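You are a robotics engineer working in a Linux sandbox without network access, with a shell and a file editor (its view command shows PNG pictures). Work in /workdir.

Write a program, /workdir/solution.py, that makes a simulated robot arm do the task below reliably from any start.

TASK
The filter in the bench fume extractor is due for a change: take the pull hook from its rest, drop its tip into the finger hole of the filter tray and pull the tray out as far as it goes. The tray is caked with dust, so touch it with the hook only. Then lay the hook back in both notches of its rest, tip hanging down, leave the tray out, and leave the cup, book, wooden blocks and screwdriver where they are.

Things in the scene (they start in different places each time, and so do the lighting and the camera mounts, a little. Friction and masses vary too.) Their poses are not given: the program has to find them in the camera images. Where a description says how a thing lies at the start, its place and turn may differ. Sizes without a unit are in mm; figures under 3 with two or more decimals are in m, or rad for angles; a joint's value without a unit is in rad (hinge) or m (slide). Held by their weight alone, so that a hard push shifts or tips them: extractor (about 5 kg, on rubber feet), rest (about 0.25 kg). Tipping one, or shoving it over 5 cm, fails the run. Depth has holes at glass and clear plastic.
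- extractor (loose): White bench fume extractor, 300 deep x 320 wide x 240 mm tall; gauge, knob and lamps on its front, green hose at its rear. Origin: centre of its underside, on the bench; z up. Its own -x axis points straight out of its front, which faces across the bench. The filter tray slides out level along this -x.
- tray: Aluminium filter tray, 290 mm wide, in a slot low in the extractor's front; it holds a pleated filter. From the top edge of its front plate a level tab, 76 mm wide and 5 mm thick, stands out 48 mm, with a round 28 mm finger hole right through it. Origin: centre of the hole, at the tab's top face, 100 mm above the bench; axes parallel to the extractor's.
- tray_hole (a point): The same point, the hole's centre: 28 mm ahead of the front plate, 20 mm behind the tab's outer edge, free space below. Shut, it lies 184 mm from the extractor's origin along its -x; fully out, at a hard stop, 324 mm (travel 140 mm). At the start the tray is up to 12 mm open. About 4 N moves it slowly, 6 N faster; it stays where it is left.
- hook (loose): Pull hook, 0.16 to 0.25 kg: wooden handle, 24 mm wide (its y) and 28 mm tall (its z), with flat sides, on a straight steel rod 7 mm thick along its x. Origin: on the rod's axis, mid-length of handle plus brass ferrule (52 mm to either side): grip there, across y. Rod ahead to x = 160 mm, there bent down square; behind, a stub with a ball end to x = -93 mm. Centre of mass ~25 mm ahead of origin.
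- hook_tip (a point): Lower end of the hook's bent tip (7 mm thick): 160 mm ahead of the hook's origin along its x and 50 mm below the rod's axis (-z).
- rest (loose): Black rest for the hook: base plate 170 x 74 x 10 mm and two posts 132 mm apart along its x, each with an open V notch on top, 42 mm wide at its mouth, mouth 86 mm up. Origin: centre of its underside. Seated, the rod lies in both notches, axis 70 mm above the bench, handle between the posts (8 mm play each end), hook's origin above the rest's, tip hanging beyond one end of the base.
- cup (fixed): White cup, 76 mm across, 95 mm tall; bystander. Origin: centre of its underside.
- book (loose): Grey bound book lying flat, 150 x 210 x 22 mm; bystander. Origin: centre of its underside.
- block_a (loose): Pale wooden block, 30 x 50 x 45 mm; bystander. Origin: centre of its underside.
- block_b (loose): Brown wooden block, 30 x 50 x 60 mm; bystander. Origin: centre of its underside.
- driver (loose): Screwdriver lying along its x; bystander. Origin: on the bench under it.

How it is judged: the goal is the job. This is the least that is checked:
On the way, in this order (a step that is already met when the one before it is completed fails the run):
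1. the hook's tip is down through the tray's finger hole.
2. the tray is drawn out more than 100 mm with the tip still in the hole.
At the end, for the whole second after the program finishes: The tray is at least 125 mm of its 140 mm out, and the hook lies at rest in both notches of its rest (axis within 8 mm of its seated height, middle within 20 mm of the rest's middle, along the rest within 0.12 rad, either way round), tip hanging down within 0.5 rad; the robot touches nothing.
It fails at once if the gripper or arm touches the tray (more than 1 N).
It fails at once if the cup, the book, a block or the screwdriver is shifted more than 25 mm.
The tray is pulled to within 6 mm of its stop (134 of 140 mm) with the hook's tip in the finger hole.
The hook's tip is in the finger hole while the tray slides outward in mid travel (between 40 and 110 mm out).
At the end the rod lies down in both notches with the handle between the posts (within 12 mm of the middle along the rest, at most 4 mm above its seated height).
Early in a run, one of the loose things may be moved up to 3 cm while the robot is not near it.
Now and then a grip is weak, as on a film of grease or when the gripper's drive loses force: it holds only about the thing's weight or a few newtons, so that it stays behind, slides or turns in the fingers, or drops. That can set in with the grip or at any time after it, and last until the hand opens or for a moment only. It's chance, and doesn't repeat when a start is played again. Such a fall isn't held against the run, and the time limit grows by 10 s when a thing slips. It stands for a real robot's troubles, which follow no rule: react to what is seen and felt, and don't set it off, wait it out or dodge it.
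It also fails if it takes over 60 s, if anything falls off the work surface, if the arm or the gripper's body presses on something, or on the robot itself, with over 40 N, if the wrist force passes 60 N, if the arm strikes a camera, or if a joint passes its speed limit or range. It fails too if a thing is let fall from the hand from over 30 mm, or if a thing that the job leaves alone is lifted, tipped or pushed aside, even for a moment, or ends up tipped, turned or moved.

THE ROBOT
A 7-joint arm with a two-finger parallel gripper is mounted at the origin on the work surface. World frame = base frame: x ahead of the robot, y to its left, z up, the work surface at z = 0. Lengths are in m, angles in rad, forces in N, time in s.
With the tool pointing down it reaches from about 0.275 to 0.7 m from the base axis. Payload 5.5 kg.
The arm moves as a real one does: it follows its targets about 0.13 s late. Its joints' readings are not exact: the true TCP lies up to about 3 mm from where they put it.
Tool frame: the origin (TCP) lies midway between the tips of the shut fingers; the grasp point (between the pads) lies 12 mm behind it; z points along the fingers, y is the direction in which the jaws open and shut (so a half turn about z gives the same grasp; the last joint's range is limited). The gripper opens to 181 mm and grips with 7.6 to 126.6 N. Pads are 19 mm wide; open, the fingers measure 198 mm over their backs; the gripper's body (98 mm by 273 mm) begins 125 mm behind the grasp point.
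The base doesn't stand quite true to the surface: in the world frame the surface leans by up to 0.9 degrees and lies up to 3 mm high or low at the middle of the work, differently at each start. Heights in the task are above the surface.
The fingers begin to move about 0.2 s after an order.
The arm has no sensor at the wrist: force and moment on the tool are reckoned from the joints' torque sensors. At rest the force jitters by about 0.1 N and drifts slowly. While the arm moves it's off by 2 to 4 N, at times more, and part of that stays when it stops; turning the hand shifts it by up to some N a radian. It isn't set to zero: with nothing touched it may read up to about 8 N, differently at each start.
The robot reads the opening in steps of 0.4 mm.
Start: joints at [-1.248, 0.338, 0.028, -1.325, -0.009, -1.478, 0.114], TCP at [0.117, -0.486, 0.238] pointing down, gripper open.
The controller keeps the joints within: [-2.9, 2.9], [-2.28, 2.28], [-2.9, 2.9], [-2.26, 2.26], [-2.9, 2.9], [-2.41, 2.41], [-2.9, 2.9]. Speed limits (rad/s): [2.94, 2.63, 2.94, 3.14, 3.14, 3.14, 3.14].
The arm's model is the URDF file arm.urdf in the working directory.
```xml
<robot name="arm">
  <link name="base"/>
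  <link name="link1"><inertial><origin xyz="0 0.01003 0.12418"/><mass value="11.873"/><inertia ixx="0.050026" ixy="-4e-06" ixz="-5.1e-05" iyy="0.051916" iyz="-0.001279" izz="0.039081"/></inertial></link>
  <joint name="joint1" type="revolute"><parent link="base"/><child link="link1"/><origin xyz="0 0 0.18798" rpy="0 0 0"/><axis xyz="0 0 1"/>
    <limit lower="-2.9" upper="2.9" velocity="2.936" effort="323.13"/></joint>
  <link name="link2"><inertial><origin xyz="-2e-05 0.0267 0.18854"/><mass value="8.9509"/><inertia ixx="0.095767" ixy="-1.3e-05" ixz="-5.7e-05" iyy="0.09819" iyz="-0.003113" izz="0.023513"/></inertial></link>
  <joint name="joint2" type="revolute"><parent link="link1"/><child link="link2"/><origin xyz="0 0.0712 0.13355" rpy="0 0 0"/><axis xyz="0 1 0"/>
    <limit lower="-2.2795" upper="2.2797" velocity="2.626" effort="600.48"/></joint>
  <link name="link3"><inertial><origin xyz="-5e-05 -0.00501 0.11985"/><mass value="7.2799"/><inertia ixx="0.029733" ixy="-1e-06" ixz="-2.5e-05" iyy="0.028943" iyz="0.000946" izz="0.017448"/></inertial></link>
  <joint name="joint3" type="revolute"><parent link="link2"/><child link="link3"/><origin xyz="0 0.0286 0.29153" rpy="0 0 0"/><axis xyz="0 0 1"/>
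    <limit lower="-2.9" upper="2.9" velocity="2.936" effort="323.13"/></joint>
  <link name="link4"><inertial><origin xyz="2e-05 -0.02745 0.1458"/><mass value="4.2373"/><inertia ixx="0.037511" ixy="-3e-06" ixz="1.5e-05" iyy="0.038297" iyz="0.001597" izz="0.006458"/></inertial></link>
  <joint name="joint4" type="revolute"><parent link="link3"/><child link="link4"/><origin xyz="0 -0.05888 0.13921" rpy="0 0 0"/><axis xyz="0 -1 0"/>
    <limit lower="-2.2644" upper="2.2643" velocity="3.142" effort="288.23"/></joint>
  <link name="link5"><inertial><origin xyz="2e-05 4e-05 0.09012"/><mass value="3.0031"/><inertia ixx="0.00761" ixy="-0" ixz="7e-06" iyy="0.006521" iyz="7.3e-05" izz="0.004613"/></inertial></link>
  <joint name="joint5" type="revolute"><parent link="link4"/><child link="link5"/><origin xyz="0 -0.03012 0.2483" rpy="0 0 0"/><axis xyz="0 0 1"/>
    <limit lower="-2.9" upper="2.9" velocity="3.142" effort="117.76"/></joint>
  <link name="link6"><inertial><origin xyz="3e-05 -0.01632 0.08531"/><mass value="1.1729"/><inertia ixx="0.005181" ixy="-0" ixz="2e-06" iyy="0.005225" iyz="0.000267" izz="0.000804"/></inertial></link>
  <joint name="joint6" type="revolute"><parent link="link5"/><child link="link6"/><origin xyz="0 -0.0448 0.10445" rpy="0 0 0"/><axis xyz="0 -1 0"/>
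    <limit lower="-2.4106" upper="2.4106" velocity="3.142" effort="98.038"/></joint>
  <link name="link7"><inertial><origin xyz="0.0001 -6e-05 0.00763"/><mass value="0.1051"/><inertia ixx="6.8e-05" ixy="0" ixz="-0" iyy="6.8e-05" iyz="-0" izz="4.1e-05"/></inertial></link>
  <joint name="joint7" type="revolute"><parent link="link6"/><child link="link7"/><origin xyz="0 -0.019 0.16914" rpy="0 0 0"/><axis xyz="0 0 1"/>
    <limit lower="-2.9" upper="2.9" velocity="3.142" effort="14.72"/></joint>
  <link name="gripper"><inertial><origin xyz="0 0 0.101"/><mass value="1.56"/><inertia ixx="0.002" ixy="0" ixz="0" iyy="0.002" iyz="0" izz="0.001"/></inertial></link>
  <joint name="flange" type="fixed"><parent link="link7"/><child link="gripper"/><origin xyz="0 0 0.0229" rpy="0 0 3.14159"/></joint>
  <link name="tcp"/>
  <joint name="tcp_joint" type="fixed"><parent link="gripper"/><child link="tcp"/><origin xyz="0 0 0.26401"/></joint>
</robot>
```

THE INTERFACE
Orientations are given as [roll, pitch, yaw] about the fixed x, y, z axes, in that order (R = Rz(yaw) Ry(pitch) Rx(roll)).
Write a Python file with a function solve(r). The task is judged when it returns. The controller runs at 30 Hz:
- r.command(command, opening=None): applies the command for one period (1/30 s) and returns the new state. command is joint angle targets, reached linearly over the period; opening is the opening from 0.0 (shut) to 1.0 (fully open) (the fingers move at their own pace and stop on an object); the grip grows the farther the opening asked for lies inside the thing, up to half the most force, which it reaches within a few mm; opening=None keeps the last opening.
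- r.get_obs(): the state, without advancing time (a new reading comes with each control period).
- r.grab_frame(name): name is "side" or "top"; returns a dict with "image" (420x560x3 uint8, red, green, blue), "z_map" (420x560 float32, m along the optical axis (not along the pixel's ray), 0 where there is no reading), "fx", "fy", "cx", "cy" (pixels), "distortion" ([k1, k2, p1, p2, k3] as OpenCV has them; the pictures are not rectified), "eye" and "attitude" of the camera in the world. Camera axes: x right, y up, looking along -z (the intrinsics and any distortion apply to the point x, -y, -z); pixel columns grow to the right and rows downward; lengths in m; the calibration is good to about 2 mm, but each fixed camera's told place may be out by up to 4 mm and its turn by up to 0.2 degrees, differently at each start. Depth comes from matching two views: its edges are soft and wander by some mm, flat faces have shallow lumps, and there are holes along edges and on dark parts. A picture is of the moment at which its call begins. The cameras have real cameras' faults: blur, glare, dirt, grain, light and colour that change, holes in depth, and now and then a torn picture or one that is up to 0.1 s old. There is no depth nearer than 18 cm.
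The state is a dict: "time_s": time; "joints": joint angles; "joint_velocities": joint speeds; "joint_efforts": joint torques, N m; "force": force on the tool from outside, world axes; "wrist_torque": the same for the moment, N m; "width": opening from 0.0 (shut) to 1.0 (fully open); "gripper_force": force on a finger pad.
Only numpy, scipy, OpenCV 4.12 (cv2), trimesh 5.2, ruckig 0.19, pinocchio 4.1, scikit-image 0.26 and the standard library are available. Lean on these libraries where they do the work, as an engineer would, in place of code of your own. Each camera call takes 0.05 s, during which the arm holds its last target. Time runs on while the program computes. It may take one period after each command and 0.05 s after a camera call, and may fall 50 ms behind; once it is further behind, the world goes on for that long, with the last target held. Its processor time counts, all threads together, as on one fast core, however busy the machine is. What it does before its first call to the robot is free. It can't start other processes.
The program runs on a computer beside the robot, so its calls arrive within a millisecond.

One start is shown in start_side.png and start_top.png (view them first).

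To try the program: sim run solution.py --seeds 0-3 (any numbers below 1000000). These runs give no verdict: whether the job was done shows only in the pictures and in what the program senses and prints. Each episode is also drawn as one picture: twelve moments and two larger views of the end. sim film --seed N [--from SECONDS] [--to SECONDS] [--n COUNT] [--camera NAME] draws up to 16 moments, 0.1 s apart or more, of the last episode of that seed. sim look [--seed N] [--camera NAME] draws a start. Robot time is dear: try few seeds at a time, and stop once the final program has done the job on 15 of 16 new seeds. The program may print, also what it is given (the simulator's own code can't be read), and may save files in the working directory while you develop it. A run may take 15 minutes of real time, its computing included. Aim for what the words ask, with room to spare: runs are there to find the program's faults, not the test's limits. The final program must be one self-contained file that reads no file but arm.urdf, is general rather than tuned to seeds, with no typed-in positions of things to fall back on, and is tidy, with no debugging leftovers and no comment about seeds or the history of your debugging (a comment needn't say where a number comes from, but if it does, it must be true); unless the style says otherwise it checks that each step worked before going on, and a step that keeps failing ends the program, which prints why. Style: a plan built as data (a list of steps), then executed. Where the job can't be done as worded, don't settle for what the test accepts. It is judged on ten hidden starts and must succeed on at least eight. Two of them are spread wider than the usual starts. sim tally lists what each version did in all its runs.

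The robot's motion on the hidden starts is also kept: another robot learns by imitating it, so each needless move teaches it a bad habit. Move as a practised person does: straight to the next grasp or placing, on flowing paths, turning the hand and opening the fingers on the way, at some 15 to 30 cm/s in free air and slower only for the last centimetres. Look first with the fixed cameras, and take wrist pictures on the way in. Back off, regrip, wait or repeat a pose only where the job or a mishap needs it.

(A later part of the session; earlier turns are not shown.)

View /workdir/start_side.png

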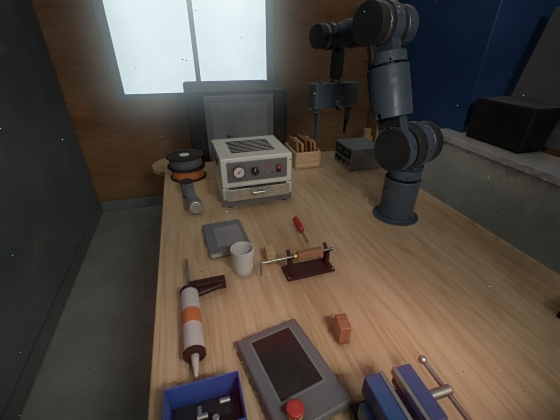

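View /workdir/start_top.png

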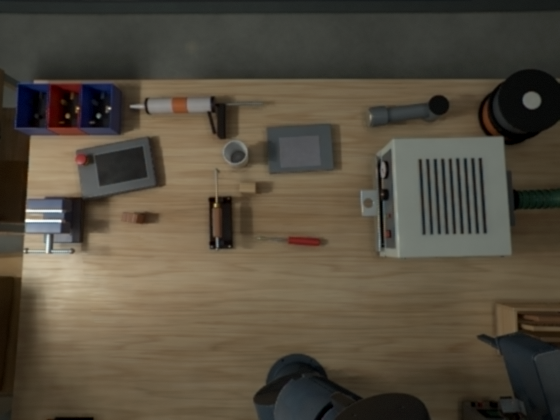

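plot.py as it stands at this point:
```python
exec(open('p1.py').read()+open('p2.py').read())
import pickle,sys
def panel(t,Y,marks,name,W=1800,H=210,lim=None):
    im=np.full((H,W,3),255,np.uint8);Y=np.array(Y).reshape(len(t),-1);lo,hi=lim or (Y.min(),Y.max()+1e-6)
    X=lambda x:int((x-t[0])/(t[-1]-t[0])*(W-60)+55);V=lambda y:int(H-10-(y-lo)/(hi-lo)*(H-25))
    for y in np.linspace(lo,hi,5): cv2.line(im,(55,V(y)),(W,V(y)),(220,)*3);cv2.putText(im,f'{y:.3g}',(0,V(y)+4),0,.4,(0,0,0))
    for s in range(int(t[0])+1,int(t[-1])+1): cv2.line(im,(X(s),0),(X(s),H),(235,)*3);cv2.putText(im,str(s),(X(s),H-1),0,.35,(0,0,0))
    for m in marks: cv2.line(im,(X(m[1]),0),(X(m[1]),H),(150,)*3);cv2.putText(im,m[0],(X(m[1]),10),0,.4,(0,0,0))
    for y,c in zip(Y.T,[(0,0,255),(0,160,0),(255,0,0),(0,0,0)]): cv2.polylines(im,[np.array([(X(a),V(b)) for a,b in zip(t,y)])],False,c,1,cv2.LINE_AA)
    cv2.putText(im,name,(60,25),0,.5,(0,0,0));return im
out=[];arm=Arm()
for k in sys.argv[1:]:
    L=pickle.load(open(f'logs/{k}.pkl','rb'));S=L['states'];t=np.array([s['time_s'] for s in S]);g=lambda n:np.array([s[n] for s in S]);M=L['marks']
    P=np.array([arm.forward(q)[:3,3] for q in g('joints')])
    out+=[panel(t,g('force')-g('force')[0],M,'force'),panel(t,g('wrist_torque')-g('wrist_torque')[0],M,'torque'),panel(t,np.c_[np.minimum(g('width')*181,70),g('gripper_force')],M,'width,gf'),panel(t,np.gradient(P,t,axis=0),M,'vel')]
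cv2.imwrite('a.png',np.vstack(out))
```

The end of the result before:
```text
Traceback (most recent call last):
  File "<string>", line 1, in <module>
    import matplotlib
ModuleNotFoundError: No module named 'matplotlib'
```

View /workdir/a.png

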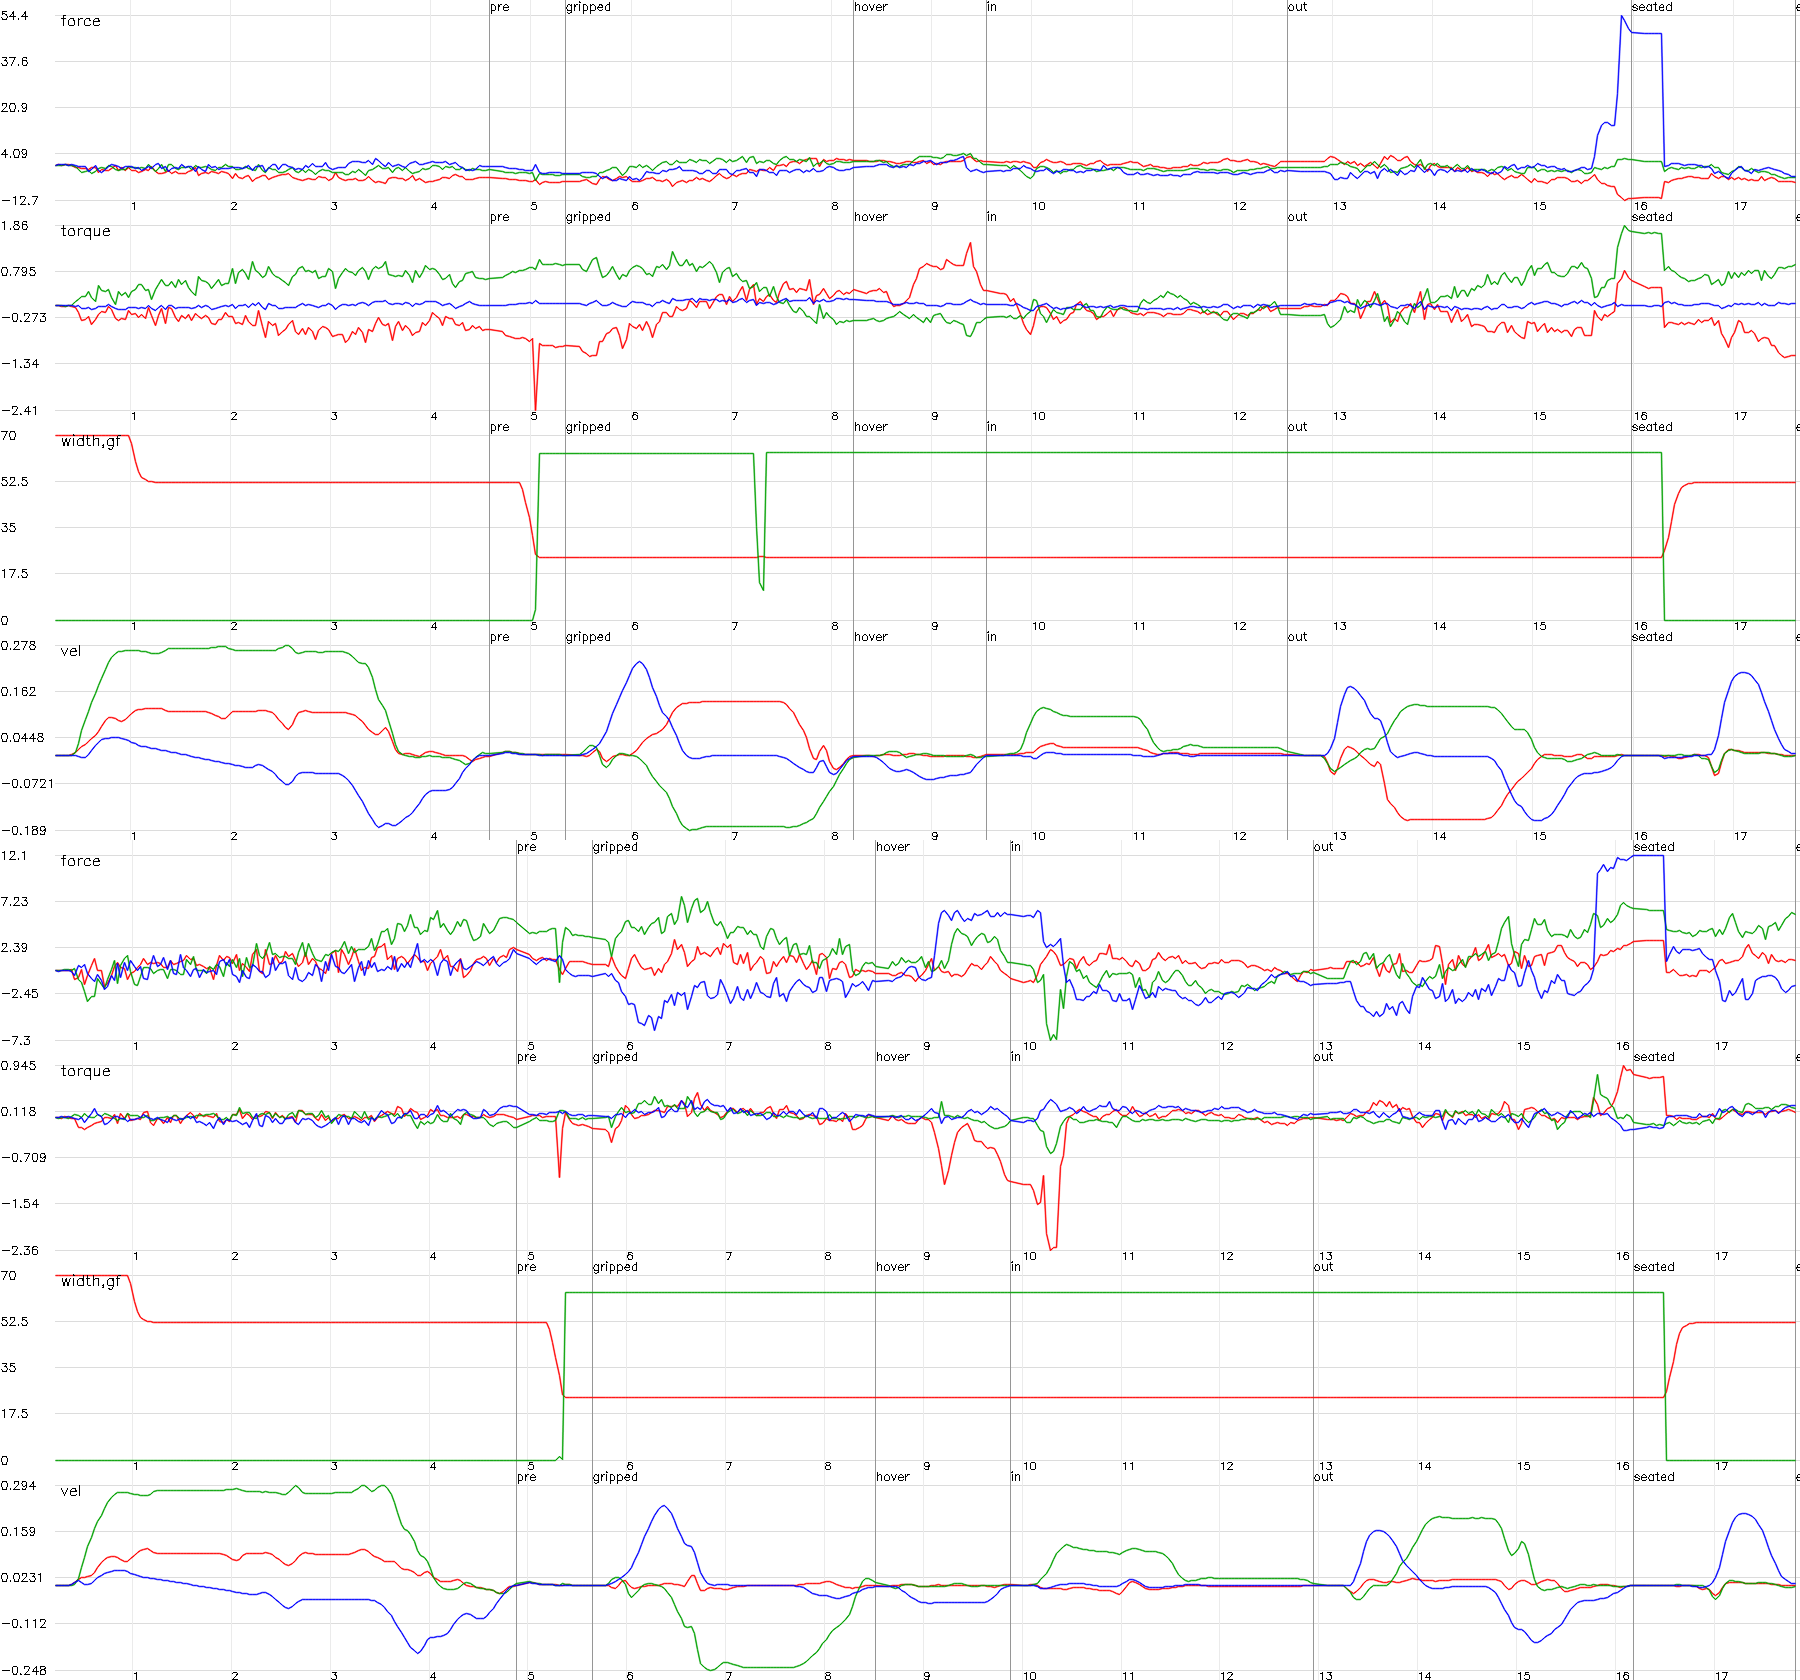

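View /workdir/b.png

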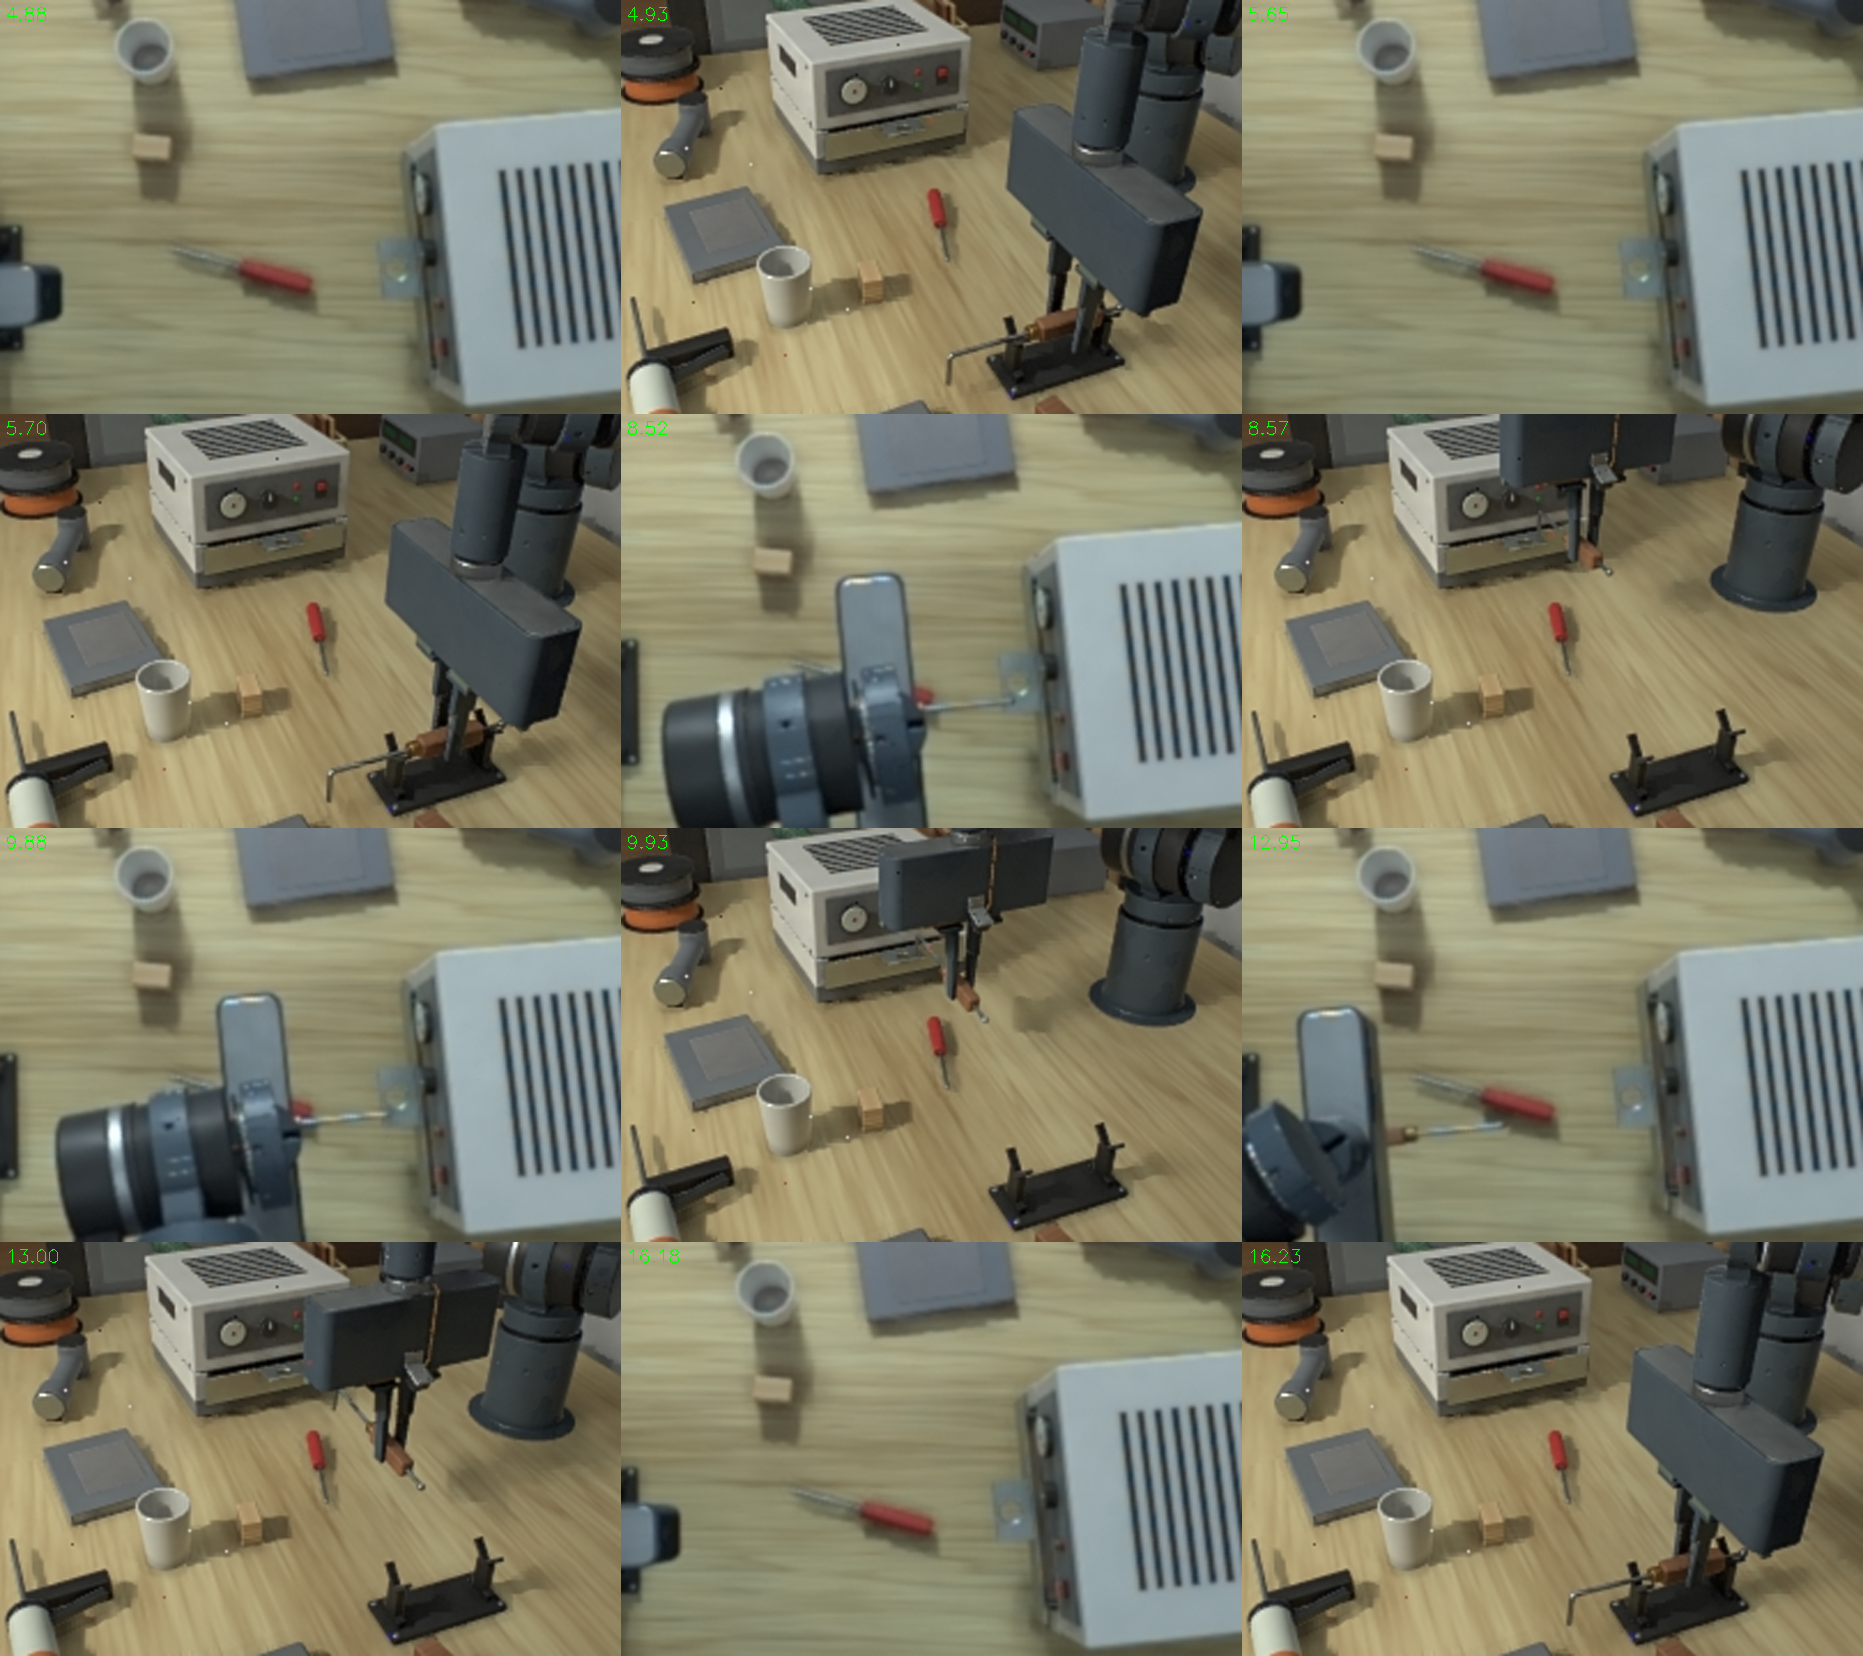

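```bash
cd /workdir; cat > an.py <<'E'
exec(open('p1.py').read()+open('p2.py').read())
import pickle,sys
np.set_printoptions(precision=1,suppress=True,linewidth=200)
def draw(v,items,c,box,k=5):
    u,w,_=v.project(c,np.zeros((1,3)));x0,y0=int(u[0,0])-box//2,int(w[0,0])-box//2
    im=cv2.warpAffine(v.image[...,::-1].copy(),np.array([[k,0,-k*x0],[0,k,-k*y0]],float),(box*k,box*k),flags=cv2.INTER_CUBIC)
    for o,Ti,col in items:
        e=np.array(v.look(o,Ti).edges);u,w,_=v.project(Ti,e.mean(1))
        for a,b in zip(u[0],w[0]): cv2.circle(im,(round((a-x0)*k),round((b-y0)*k)),1,col,-1)
    return im
def d6(A,B): D=inv(A)@B; return np.r_[D[:3,3],pin.log3(D[:3,:3])]*1e3
arm=Arm()
E
cat > a1.py <<'E'
exec(open('an.py').read())
rows=[]
for k in sys.argv[1:]:
    L=pickle.load(open(f'logs/{k}.pkl','rb'));mount,bench,rest,ext,hole,hook,held=L['scene'];S=L['states'];row=[]
    for tag,t,i in L['marks']:
        V=[]
        for n,f,st in L['frames'][i:i+2]: v=View(n,f);v.pose=mount[n]@v.pose;V.append(v)
        s=[s for s in S if s['time_s']<=t][-1];P=arm.forward(st['joints'])
        print(tag,'track',d6(arm.forward(s['q']),P),(st['joints']-s['q'])*1e3)
        if tag=='pre':
            e,_=fit(V[:1],lid_look,ext,(.015,.015,0,0,0,.03));print(' ext',d6(ext,e))
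        if tag in('gripped','hover'):
            for vs in (V[:1],V[1:],V):
                h,sc=fit(vs,hook_look,P@held,(.005,.005,.004,0,.08,.03),count=300,rounds=7);print('  hook',d6(P@held,h),round(sc,2),'tip-hole',apply(inv(hole)@h,TIP)*1e3)
            row+=[draw(v,[(hook_look,P@held,(0,0,255)),(hook_look,h,(0,255,0)),(tab_look,hole,(255,0,0))],P@held@pose((.06,0,0)),95) for v in V]
    rows.append(np.hstack(row))
cv2.imwrite('a.png',np.vstack(rows))
E
python3 a1.py 28957 45602
```

View /workdir/a.png

```text
pre track [-2.  -2.6 -1.6 -4.8  2.9  1.3] [ 0.7  0.5 -1.  -4.9 -1.8 -0.1  0.2]
 ext [16.   6.4 -0.   0.   0.   2.8]
gripped track [-0.1 -0.4 -0.3 -0.7  0.3 -0.1] [ 0.7  0.5 -1.  -0.2 -0.2  0.  -0. ]
  hook [ 2.1  4.6 -2.4 -0.  93.4 22.5] 0.9 tip-hole [-463.5  -91.7  -97.6]
  hook [ -0.4   0.4  -4.7  -0.  -12.8 -15.4] 1.78 tip-hole [-454.5  -85.9  -83.1]
  hook [  1.6   4.5  -1.1  -0.  -31.5   7.8] 1.28 tip-hole [-462.8  -84.9  -76.5]
hover track [ 0.3  0.2  0.3  0.1  0.  -2.1] [ 0.6  0.9 -2.5  1.8  1.6 -0.9  0.6]
  hook [ -5.5  -0.4  -8.1  -0.   83.2 -10.2] 0.34 tip-hole [-10.9  -2.2  -6. ]
  hook [  3.9  -6.5  -7.7   0.   36.5 -71. ] 1.47 tip-hole [  0.8 -17.9   1.7]
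  hook [  0.3  -4.5  -5.1   0.   20.1 -26. ] 0.78 tip-hole [-1.5 -8.8  6.9]
in track [ 0.7 -0.3 -0.4 -1.1 -0.8  0.2] [-0.4  0.7 -0.2 -0.2 -0.4 -0.4 -0.7]
out track [-0.2 -0.1 -0.2 -0.1  0.1  0.6] [-0.   0.1  0.6 -0.2 -0.3  0.2 -0.2]
seated track [ 1.3  0.5  1.9  0.2 -3.5  1.8] [ 0.7 -2.4  0.4  1.9 -2.2 -1.6  0.4]
end track [-0.8 -0.9 -1.8 -2.1  2.6 -0.4] [ 0.2  2.  -0.6 -2.3 -0.1  1.   0. ]
pre track [-2.4 -2.9 -2.  -5.6  3.4  1. ] [ 0.7  0.2 -0.9 -6.1 -0.4 -0.3  0.3]
 ext [12.8 22.2  0.  -0.   0.   2.8]
gripped track [-0.1 -0.2 -0.2 -0.4 -0.  -0. ] [ 0.7  0.2 -0.9 -0.2  0.1  0.2 -0.1]
  hook [  4.    7.5  -6.7  -0.  128.1  36. ] 0.84 tip-hole [-524.4  197.8 -107. ]
  hook [ -3.1   1.6  -4.3   0.   15.8 -21.6] 1.65 tip-hole [-509.4  196.7  -87.1]
  hook [ 0.3  5.5 -0.7  0.   8.3 -9. ] 1.15 tip-hole [-515.1  200.9  -82.3]
hover track [-1.3  0.3  0.6  1.4  3.3 -1.6] [ 0.4 -1.  -0.7  1.1  3.4 -0.4  0.1]
  hook [ -3.   -1.5  -6.3  -0.  167.8  -7.9] 0.46 tip-hole [-16.2  -2.5 -17.2]
  hook [ 1.9 -3.1 -2.9 -0.  12.  -0.6] 1.26 tip-hole [-1.2 -3.  10.2]
  hook [-1.5 -1.8 -1.6 -0.  10.3 -3.7] 0.81 tip-hole [-4.5 -2.2 11.8]
in track [ 0.3 -0.3 -0.4 -1.3 -0.5 -0.1] [-0.4  1.1  0.2  0.1 -0.4 -0.3  0.1]
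out track [-0.3 -0.1 -0.1 -0.1 -0.   1. ] [ 0.   0.1  0.8 -0.  -0.2  0.  -0.2]
seated track [ 0.8  0.1  0.7  0.3 -2.  -0. ] [ 0.3 -0.8 -0.3  0.5 -1.2  0.3  0.6]
end track [-0.5 -0.9 -1.7 -2.5  1.9 -0.3] [ 0.4  1.9 -0.8 -1.9 -0.1  0.8  0.1]
```

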